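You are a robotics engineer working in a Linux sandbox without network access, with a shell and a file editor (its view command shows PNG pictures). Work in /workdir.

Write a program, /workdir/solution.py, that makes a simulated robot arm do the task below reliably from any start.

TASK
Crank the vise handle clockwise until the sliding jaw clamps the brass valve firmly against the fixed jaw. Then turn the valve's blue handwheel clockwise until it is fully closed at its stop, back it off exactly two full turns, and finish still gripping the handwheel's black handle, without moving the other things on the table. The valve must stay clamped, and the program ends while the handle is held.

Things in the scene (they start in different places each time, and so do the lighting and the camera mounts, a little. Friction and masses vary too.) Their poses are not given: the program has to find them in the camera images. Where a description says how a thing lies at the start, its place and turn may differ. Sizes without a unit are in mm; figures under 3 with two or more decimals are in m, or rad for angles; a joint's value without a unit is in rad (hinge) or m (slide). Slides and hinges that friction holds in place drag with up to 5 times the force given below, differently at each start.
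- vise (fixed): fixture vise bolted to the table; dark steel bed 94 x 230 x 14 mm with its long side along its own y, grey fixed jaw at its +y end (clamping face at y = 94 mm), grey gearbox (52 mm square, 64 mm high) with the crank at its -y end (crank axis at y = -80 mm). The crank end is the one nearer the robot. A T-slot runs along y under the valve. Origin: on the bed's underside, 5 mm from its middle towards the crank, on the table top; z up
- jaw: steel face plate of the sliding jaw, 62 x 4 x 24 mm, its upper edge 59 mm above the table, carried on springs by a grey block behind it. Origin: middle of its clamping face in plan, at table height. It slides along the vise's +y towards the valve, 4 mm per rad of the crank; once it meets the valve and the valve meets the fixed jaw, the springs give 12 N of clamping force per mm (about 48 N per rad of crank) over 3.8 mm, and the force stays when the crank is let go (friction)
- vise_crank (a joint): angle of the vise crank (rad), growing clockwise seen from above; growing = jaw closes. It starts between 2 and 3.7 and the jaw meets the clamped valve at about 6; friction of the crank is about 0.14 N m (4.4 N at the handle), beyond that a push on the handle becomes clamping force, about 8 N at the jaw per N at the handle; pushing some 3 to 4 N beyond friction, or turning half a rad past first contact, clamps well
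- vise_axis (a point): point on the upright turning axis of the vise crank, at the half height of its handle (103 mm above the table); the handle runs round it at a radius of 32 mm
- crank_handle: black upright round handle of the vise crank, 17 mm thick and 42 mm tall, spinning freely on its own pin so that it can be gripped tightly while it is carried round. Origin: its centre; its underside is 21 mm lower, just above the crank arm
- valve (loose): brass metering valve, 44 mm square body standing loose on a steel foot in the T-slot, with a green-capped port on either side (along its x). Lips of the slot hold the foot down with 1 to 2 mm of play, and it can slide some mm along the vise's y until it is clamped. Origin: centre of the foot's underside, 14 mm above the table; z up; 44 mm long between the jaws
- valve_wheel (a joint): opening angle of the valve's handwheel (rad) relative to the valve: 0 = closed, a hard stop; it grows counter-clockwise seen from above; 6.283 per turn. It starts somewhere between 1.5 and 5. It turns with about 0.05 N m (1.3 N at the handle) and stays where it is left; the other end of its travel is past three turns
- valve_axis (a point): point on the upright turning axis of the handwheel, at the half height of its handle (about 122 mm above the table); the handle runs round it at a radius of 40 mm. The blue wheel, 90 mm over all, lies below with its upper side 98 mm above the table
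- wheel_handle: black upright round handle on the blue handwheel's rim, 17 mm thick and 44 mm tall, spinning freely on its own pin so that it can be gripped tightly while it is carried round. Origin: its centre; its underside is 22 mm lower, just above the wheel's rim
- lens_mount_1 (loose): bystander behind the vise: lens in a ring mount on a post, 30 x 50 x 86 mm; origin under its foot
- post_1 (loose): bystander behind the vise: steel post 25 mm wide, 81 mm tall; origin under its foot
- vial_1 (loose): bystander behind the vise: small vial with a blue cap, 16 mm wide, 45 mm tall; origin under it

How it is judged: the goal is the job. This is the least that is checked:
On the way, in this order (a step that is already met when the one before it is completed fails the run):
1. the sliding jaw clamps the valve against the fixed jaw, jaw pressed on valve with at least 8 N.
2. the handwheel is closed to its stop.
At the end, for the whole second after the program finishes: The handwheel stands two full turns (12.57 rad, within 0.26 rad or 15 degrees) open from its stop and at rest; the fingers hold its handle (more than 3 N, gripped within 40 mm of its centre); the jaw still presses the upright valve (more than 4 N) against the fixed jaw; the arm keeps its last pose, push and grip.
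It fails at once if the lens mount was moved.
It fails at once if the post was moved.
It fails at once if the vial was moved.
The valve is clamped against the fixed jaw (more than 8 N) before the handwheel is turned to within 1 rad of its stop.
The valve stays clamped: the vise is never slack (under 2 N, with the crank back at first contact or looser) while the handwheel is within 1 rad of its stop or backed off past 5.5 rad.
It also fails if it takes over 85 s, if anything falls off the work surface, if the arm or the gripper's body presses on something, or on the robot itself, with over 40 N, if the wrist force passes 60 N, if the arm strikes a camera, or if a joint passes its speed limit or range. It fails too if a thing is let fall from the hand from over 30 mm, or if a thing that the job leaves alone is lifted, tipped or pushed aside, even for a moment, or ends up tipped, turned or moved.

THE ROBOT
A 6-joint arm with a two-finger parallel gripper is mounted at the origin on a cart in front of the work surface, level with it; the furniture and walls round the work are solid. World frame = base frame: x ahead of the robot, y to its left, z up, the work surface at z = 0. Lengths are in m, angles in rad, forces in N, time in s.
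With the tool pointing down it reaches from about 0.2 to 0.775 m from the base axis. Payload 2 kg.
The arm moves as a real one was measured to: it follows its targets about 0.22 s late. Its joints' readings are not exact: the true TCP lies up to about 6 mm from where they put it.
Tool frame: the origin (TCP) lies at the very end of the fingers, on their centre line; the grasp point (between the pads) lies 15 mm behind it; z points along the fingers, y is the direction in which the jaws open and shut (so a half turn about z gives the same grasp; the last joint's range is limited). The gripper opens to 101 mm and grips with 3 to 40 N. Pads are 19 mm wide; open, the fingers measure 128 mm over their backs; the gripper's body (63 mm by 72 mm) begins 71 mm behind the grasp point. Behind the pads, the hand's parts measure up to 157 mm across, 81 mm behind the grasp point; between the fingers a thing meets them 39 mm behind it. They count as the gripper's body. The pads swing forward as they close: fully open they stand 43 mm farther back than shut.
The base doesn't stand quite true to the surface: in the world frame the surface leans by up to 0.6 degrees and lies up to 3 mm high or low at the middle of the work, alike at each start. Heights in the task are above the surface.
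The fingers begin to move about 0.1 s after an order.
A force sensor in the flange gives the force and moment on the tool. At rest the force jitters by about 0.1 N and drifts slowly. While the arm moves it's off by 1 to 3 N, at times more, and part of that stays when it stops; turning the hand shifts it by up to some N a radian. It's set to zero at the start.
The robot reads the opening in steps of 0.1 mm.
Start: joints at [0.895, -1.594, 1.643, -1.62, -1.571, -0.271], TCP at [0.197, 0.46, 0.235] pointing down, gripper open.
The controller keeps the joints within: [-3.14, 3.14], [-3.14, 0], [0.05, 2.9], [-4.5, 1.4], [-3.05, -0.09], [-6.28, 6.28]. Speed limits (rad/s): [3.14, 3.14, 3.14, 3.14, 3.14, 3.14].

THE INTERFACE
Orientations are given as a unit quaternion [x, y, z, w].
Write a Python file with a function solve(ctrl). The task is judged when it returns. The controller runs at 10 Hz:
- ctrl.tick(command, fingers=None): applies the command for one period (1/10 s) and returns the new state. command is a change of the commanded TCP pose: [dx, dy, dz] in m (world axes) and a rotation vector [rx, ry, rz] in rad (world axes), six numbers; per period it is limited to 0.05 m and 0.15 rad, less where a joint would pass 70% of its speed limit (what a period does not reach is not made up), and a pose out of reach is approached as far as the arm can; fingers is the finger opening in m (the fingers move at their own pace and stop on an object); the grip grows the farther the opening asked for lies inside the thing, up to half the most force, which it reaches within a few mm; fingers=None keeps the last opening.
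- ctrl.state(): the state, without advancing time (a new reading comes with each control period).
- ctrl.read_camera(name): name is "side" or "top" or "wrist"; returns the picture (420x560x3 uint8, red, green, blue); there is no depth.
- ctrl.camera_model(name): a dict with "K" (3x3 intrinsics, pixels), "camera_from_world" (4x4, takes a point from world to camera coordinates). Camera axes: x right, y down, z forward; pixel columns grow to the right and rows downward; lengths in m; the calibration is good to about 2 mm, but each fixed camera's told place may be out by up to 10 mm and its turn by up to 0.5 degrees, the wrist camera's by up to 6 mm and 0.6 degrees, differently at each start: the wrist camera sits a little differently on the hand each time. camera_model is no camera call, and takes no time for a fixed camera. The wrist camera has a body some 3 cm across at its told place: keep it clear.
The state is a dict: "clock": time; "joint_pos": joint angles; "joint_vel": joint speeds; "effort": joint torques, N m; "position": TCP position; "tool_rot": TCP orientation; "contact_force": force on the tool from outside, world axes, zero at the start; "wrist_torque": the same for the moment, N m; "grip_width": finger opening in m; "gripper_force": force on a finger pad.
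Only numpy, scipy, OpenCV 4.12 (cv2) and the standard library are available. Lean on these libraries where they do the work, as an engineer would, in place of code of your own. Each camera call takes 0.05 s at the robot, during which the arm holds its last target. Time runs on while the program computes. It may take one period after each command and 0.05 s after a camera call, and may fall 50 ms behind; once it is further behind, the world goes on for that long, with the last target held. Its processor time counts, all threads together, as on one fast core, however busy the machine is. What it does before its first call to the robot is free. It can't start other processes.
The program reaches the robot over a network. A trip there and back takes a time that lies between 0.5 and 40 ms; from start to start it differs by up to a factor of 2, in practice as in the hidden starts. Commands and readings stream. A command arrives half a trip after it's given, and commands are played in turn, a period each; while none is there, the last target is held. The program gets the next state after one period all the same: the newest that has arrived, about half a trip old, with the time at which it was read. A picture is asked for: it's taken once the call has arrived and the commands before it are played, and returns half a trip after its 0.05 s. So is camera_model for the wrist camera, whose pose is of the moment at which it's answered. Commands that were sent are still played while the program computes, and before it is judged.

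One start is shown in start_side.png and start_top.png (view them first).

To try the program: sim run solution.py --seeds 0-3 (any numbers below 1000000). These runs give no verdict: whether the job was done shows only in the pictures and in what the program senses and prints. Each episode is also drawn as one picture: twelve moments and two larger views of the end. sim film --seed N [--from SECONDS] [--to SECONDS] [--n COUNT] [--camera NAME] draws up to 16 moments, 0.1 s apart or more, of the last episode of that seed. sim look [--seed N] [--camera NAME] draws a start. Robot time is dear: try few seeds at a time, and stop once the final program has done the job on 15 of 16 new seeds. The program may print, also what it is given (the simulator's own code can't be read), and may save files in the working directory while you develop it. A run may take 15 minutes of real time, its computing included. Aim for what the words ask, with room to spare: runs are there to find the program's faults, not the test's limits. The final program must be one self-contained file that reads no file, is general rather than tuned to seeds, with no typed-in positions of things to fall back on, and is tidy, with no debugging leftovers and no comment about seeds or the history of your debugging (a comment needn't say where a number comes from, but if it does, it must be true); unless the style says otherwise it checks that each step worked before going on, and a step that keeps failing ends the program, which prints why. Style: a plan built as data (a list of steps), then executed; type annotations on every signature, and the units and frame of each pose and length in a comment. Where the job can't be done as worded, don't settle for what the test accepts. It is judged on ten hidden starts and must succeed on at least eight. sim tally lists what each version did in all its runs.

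```bash
cd /workdir; ls -la; sim --help; nproc; python3 -V
```

View /workdir/start_side.png

View /workdir/start_top.png

```text
total 768
drwxr-xr-x  3 agent agent   4096 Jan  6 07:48 .
drwxr-xr-x 23 root  root    4096 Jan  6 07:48 ..
drwxr-xr-x  2 agent agent   4096 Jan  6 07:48 pics
-rw-r--r--  1 agent agent 378331 Jan  1  1970 start_side.png
-rw-r--r--  1 agent agent 390148 Jan  1  1970 start_top.png
usage: sim [-h] {run,look,film,tally} ...

positional arguments:
  {run,look,film,tally}

options:
  -h, --help            show this help message and exit
4
Python 3.13.15
```

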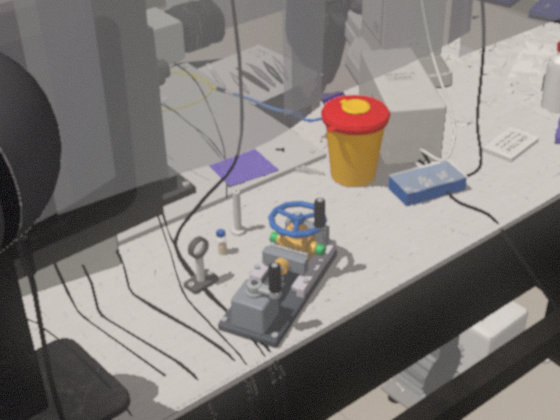

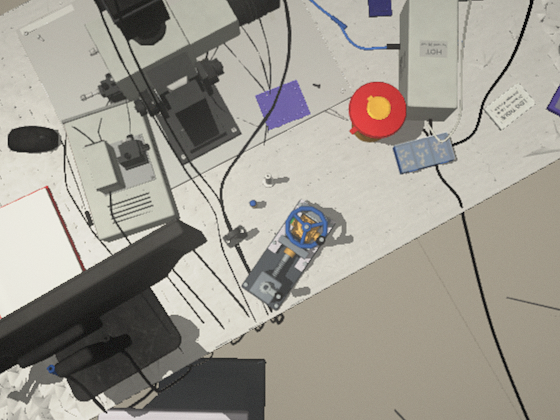

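```bash
cd /workdir; for c in run look film tally; do sim $c --help; done; ls pics; sim tally
cat > probe.py <<'E'
import numpy as np, cv2, pickle
def solve(ctrl):
    np.set_printoptions(precision=4,suppress=True)
    print(ctrl.state())
    for n in ("side","top","wrist"):
        m=ctrl.camera_model(n); print(n,m, np.linalg.inv(m["camera_from_world"]))
        cv2.imwrite(f"/workdir/p_{n}.png",ctrl.read_camera(n)[:,:,::-1])
E
sim run probe.py --seeds 0
```

```text
usage: sim run [-h] [--seeds SEEDS] [--film] program

positional arguments:
  program

options:
  -h, --help     show this help message and exit
  --seeds SEEDS
  --film
usage: sim look [-h] [--seed SEED] [--camera CAMERA]

options:
  -h, --help       show this help message and exit
  --seed SEED
  --camera CAMERA
usage: sim film [-h] [--seed SEED] [--from START] [--to STOP] [--n N]
                [--camera CAMERA]

options:
  -h, --help       show this help message and exit
  --seed SEED
  --from START
  --to STOP
  --n N
  --camera CAMERA
usage: sim tally [-h] [program]

positional arguments:
  program

options:
  -h, --help  show this help message and exit
no runs yet
seed 0: ran (1.46 s)
  peaks (forces smoothed over 0.04 s; joint_speed as a share of its limit): {'wrist_N': 0.02, 'joint_speed': 0.0}
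  printed:
    {'clock': 0.0, 'joint_pos': array([ 0.8947, -1.5939,  1.6434, -1.6203, -1.5708, -0.2714]), 'joint_vel': array([ 0.0007, -0.0004, -0.0014, -0.0007, -0.0007, -0.    ]), 'effort': array([  0.0951, -21.9147, -22.4608,  -2.4346,  -0.0229,   0.0228]), 'position': array([0.1969, 0.4596, 0.235 ]), 'tool_rot': array([ 0.8348,  0.5505, -0.    ,  0.    ]), 'contact_force': array([0., 0., 0.]), 'wrist_torque': array([-0.0001, -0.0012,  0.0007]), 'gripper_force': 0.0, 'grip_width': 0.100776}
    side {'K': array([[868.3745,   0.    , 264.2096],
           [  0.    , 868.3745, 211.0366],
           [  0.    ,   0.    ,   1.    ]]), 'camera_from_world': array([[-0.1544, -0.9876, -0.0279, -0.1511],
           [-0.5472,  0.109 , -0.8299,  0.4056],
           [ 0.8226, -0.1128, -0.5572,  0.8907],
           [ 0.    ,  0.    ,  0.    ,  1.    ]])} [[-0.1544 -0.5472  0.8226 -0.5341]
     [-0.9876  0.109  -0.1128 -0.0929]
     [-0.0279 -0.8299 -0.5572  0.8287]
     [ 0.      0.      0.      1.    ]]
    top {'K': array([[650.9791,   0.    , 279.0437],
           [  0.    , 650.9791, 207.1122],
           [  0.    ,   0.    ,   1.    ]]), 'camera_from_world': array([[-0.0002, -1.    , -0.0081, -0.213 ],
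           [-0.9948,  0.001 , -0.1017,  0.5863],
           [ 0.1017,  0.008 , -0.9948,  1.3569],
           [ 0.    ,  0.    ,  0.    ,  1.    ]])} [[-0.0002 -0.9948  0.1017  0.4452]
     [-1.      0.001   0.008  -0.2245]
     [-0.0081 -0.1017 -0.9948  1.4077]
     [ 0.      0.      0.      1.    ]]
    wrist {'K': array([[433.5562,   0.    , 276.6683],
           [  0.    , 433.5562, 203.2815],
           [  0.    ,   0.    ,   1.    ]]), 'camera_from_world': array([[ 0.9194, -0.3934,  0.0002,  0.0135],
           [-0.3583, -0.8371,  0.4134,  0.3728],
           [-0.1625, -0.3802, -0.9105,  0.6174],
           [ 0.    ,  0.    ,  0.    ,  1.    ]])} [[ 0.9194 -0.3583 -0.1625  0.2214]
     [-0.3934 -0.8371 -0.3802  0.5521]
     [ 0.0002  0.4134 -0.9105  0.4081]
     [ 0.      0.      0.      1.    ]]
1 run
```

```bash
cd /workdir; for s in 1 2 3 4 5 6 7 8; do sim look --seed $s --camera top; done; ls pics; ls
```

View /workdir/p_wrist.png

```text
picture: /workdir/pics/look_1.png
picture: /workdir/pics/look_2.png
picture: /workdir/pics/look_3.png
picture: /workdir/pics/look_4.png
picture: /workdir/pics/look_5.png
picture: /workdir/pics/look_6.png
picture: /workdir/pics/look_7.png
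picture: /workdir/pics/look_8.png
look_1.png
look_2.png
look_3.png
look_4.png
look_5.png
look_6.png
look_7.png
look_8.png
p_side.png
p_top.png
p_wrist.png
pics
probe.py
start_side.png
start_top.png
```

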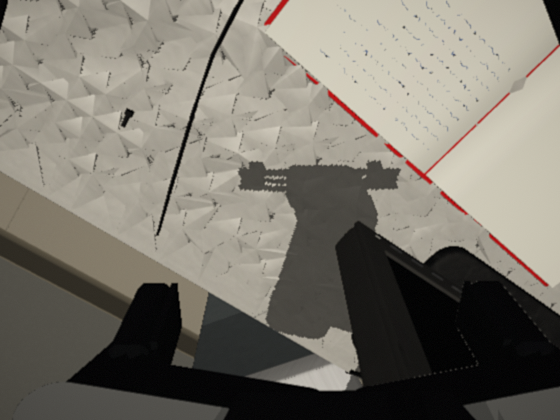

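```bash
cd /workdir; python3 -c "
import cv2,numpy as np
ims=[cv2.imread(f'pics/look_{s}.png') for s in range(1,9)]
print(ims[0].shape)
cv2.imwrite('m.png',np.vstack([np.hstack(ims[i:i+2]) for i in (0,2,4,6)]))
"; sim look --seed 1; ls pics
```

View /workdir/m.png

View /workdir/pics/look_1.png

```text
(420, 560, 3)
picture: /workdir/pics/look_9.png
look_1.png
look_2.png
look_3.png
look_4.png
look_5.png
look_6.png
look_7.png
look_8.png
look_9.png
```

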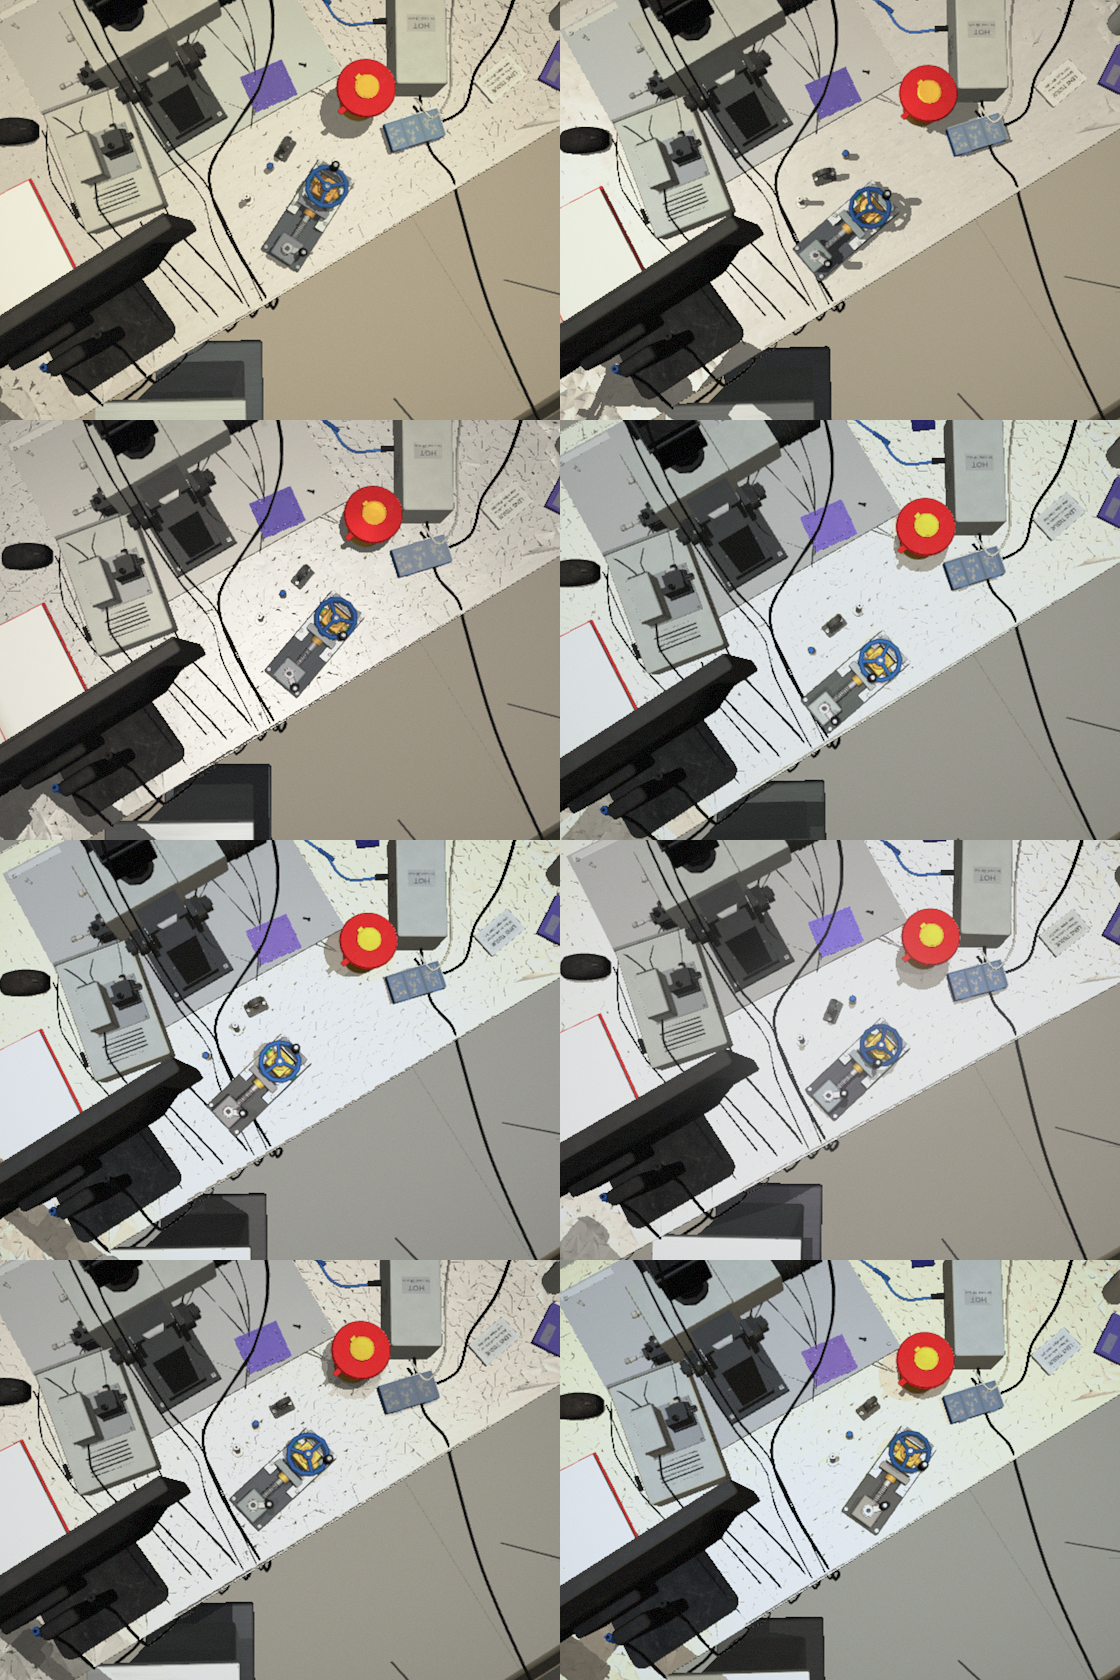

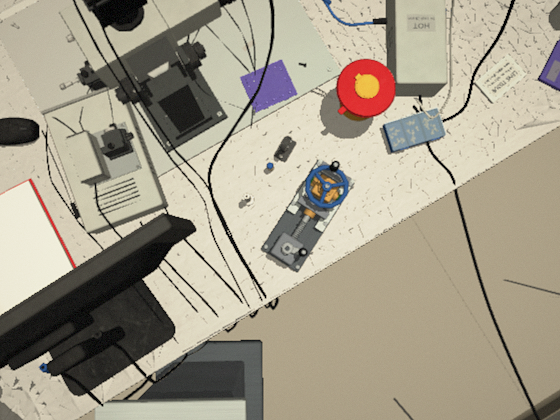

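```bash
cd /workdir; sim film --seed 0 --n 1; sim film --seed 0 --n 1 --camera foo; sim look --camera foo; ls pics
```

View /workdir/pics/look_9.png

```text
picture: /workdir/pics/part_0_0.png
look_1.png
look_2.png
look_3.png
look_4.png
look_5.png
look_6.png
look_7.png
look_8.png
look_9.png
part_0_0.png
refused: cameras: side, top, wrist
refused: cameras: side, top, wrist
```

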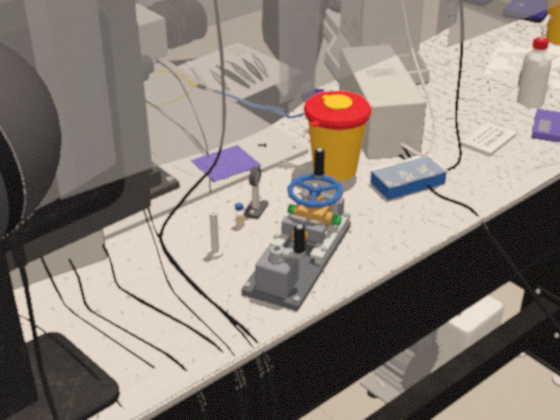

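View /workdir/pics/part_0_0.png

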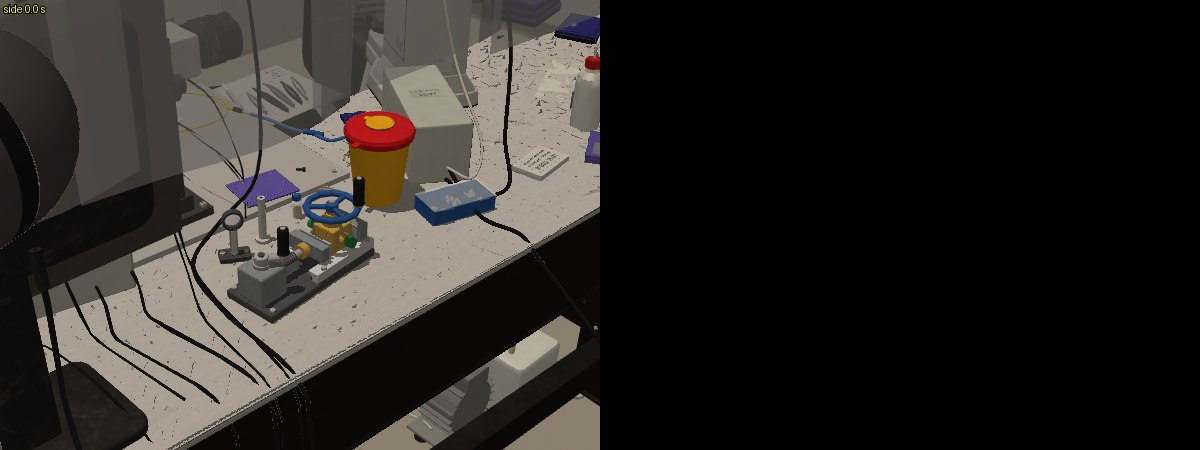

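```bash
cd /workdir; python3 -c "
import cv2,numpy as np
ims=[cv2.resize((255*(cv2.imread(f'p_{s}.png')/255)**.55).astype('u1'),None,fx=2,fy=2,interpolation=cv2.INTER_CUBIC) for s in ('top','side','wrist')]
for i,m in enumerate(ims): cv2.imwrite(f'm{i}.png',m)
"
```

View /workdir/m0.png

View /workdir/m1.png

View /workdir/m2.png

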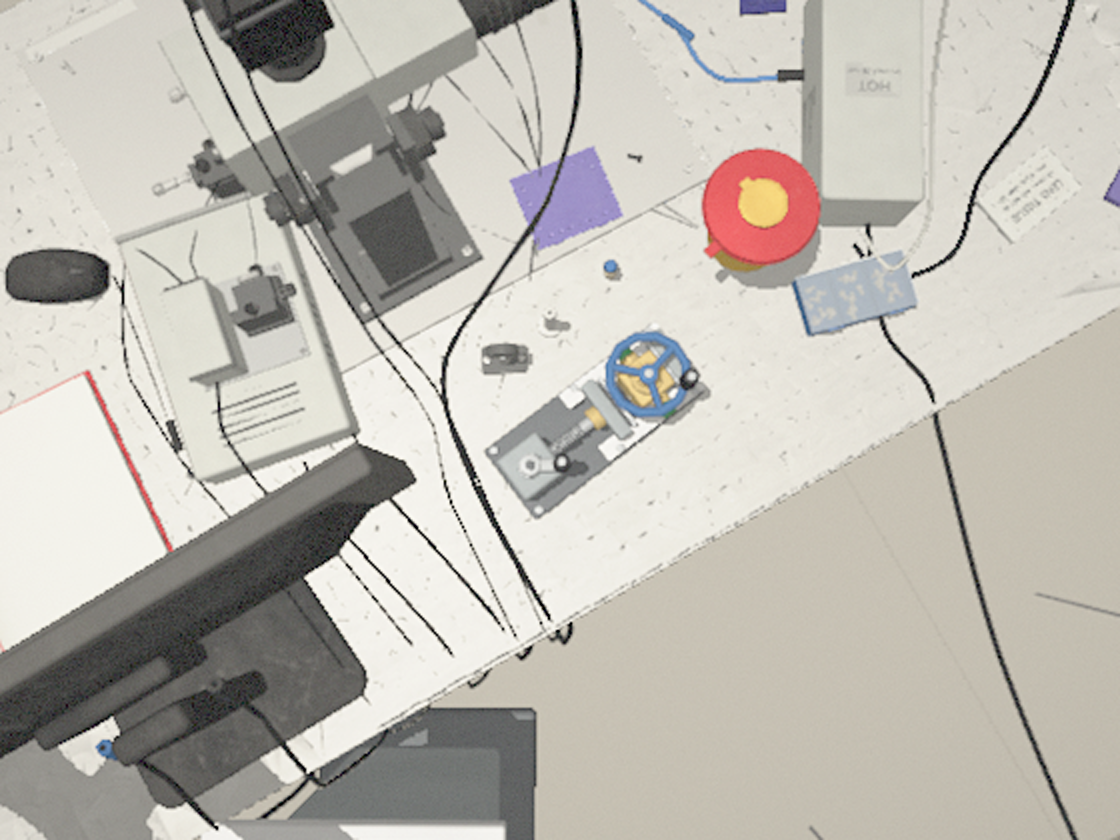

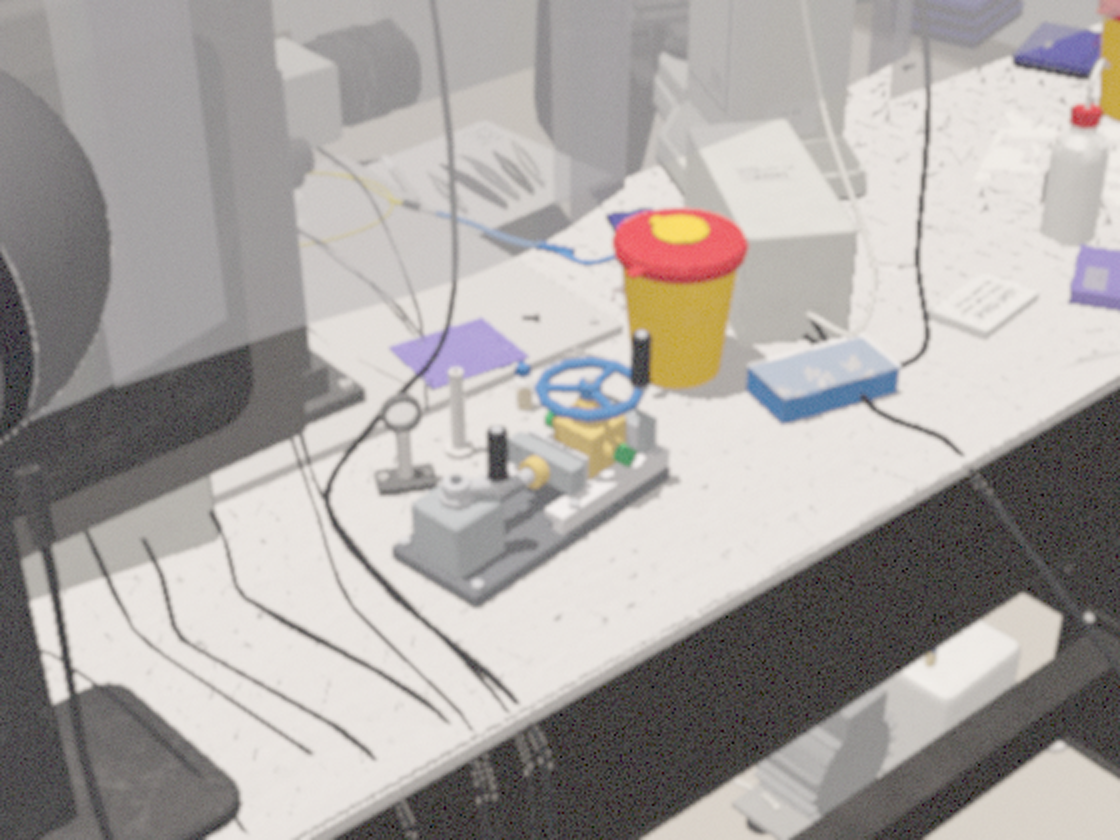

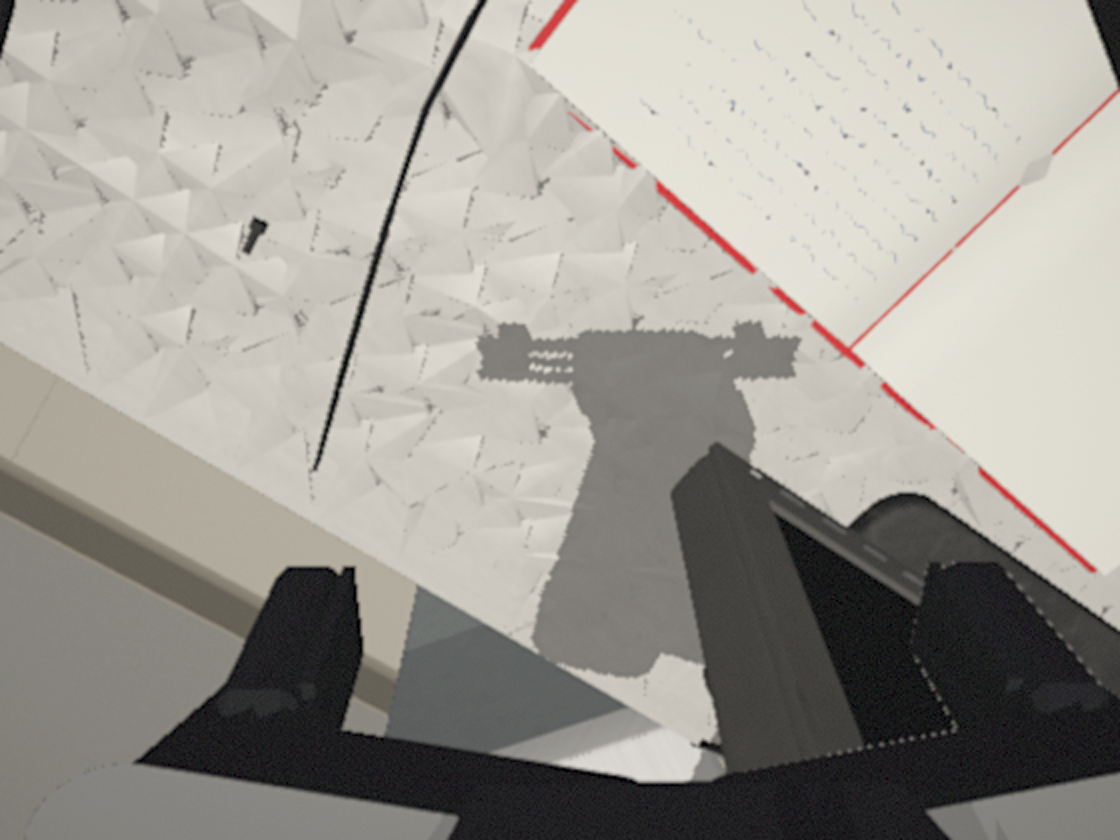

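```bash
cd /workdir; cat > g.py <<'E'
import numpy as np
np.set_printoptions(precision=3,suppress=True)
C={'side':(868.37,264.2,211.0,[[-0.1544,-0.5472,0.8226,-0.5341],[-0.9876,0.109,-0.1128,-0.0929],[-0.0279,-0.8299,-0.5572,0.8287]]),
'top':(650.98,279.0,207.1,[[-0.0002,-0.9948,0.1017,0.4452],[-1.,0.001,0.008,-0.2245],[-0.0081,-0.1017,-0.9948,1.4077]]),
'wrist':(433.56,276.7,203.3,[[0.9194,-0.3583,-0.1625,0.2214],[-0.3934,-0.8371,-0.3802,0.5521],[0.0002,0.4134,-0.9105,0.4081]])}
def at(n,u,v,z):
    f,cx,cy,T=C[n];T=np.array(T);d=T[:,:3]@[(u/2-cx)/f,(v/2-cy)/f,1];return T[:,3]+d*(z-T[2,3])/d[2]
for z in (0,.05,.1,.15,.2,.3,.4,.45,.5):
    print(z,at('top',415,482,z),at('side',305,425,z),'top corner',at('top',358,445,z),at('top',0,650,z),'wrist',at('wrist',717,443,z),at('wrist',725,770,z))
print(at('top',648,374,.098),at('side',588,388,.098),at('top',530,465,.08),at('side',455,485,.08))
print('bin',at('top',762,205,.13),at('side',680,238,.13))
for z in (0,.1,.2,.3,.4):print('cable',z,at('top',445,380,z),at('top',578,60,z),at('side',452,270,z),at('side',435,0,z))
E
python3 g.py
```

```text
0 [ 0.516 -0.058  0.   ] [ 0.722 -0.071  0.   ] top corner [0.556 0.004 0.   ] [0.336 0.384 0.   ] wrist [0.22  0.328 0.   ] [0.149 0.104 0.   ]
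0.05 [ 0.513 -0.064  0.05 ] [ 0.647 -0.073  0.05 ] top corner [ 0.552 -0.004  0.05 ] [0.34  0.363 0.05 ] wrist [0.22  0.356 0.05 ] [0.158 0.159 0.05 ]
0.1 [ 0.511 -0.07   0.1  ] [ 0.571 -0.074  0.1  ] top corner [ 0.548 -0.012  0.1  ] [0.344 0.341 0.1  ] wrist [0.22  0.383 0.1  ] [0.167 0.214 0.1  ]
0.15 [ 0.508 -0.076  0.15 ] [ 0.495 -0.075  0.15 ] top corner [ 0.544 -0.02   0.15 ] [0.348 0.32  0.15 ] wrist [0.22  0.411 0.15 ] [0.176 0.269 0.15 ]
0.2 [ 0.506 -0.082  0.2  ] [ 0.419 -0.077  0.2  ] top corner [ 0.54  -0.028  0.2  ] [0.351 0.298 0.2  ] wrist [0.22  0.438 0.2  ] [0.185 0.324 0.2  ]
0.3 [ 0.501 -0.094  0.3  ] [ 0.267 -0.079  0.3  ] top corner [ 0.532 -0.045  0.3  ] [0.359 0.255 0.3  ] wrist [0.221 0.493 0.3  ] [0.202 0.433 0.3  ]
0.4 [ 0.496 -0.106  0.4  ] [ 0.116 -0.082  0.4  ] top corner [ 0.524 -0.061  0.4  ] [0.367 0.211 0.4  ] wrist [0.221 0.548 0.4  ] [0.22  0.543 0.4  ]
0.45 [ 0.493 -0.112  0.45 ] [ 0.04  -0.083  0.45 ] top corner [ 0.52  -0.069  0.45 ] [0.371 0.19  0.45 ] wrist [0.222 0.575 0.45 ] [0.229 0.598 0.45 ]
0.5 [ 0.491 -0.117  0.5  ] [-0.036 -0.084  0.5  ] top corner [ 0.516 -0.077  0.5  ] [0.375 0.168 0.5  ] wrist [0.222 0.602 0.5  ] [0.238 0.653 0.5  ]
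[ 0.62  -0.305  0.098] [ 0.582 -0.294  0.098] [ 0.529 -0.185  0.08 ] [ 0.5   -0.179  0.08 ]
bin [ 0.786 -0.419  0.13 ] [ 0.75  -0.405  0.13 ]
cable 0 [ 0.627 -0.09   0.   ] [ 0.987 -0.236 -0.   ] [ 0.97  -0.228  0.   ] [ 1.722 -0.295  0.   ]
cable 0.1 [ 0.614 -0.1    0.1  ] [ 0.949 -0.235  0.1  ] [ 0.789 -0.212  0.1  ] [ 1.45 -0.27  0.1 ]
cable 0.2 [ 0.601 -0.109  0.2  ] [ 0.91  -0.234  0.2  ] [ 0.607 -0.196  0.2  ] [ 1.177 -0.246  0.2  ]
cable 0.3 [ 0.588 -0.119  0.3  ] [ 0.872 -0.233  0.3  ] [ 0.426 -0.179  0.3  ] [ 0.905 -0.222  0.3  ]
cable 0.4 [ 0.575 -0.128  0.4  ] [ 0.833 -0.232  0.4  ] [ 0.244 -0.163  0.4  ] [ 0.633 -0.197  0.4  ]
```

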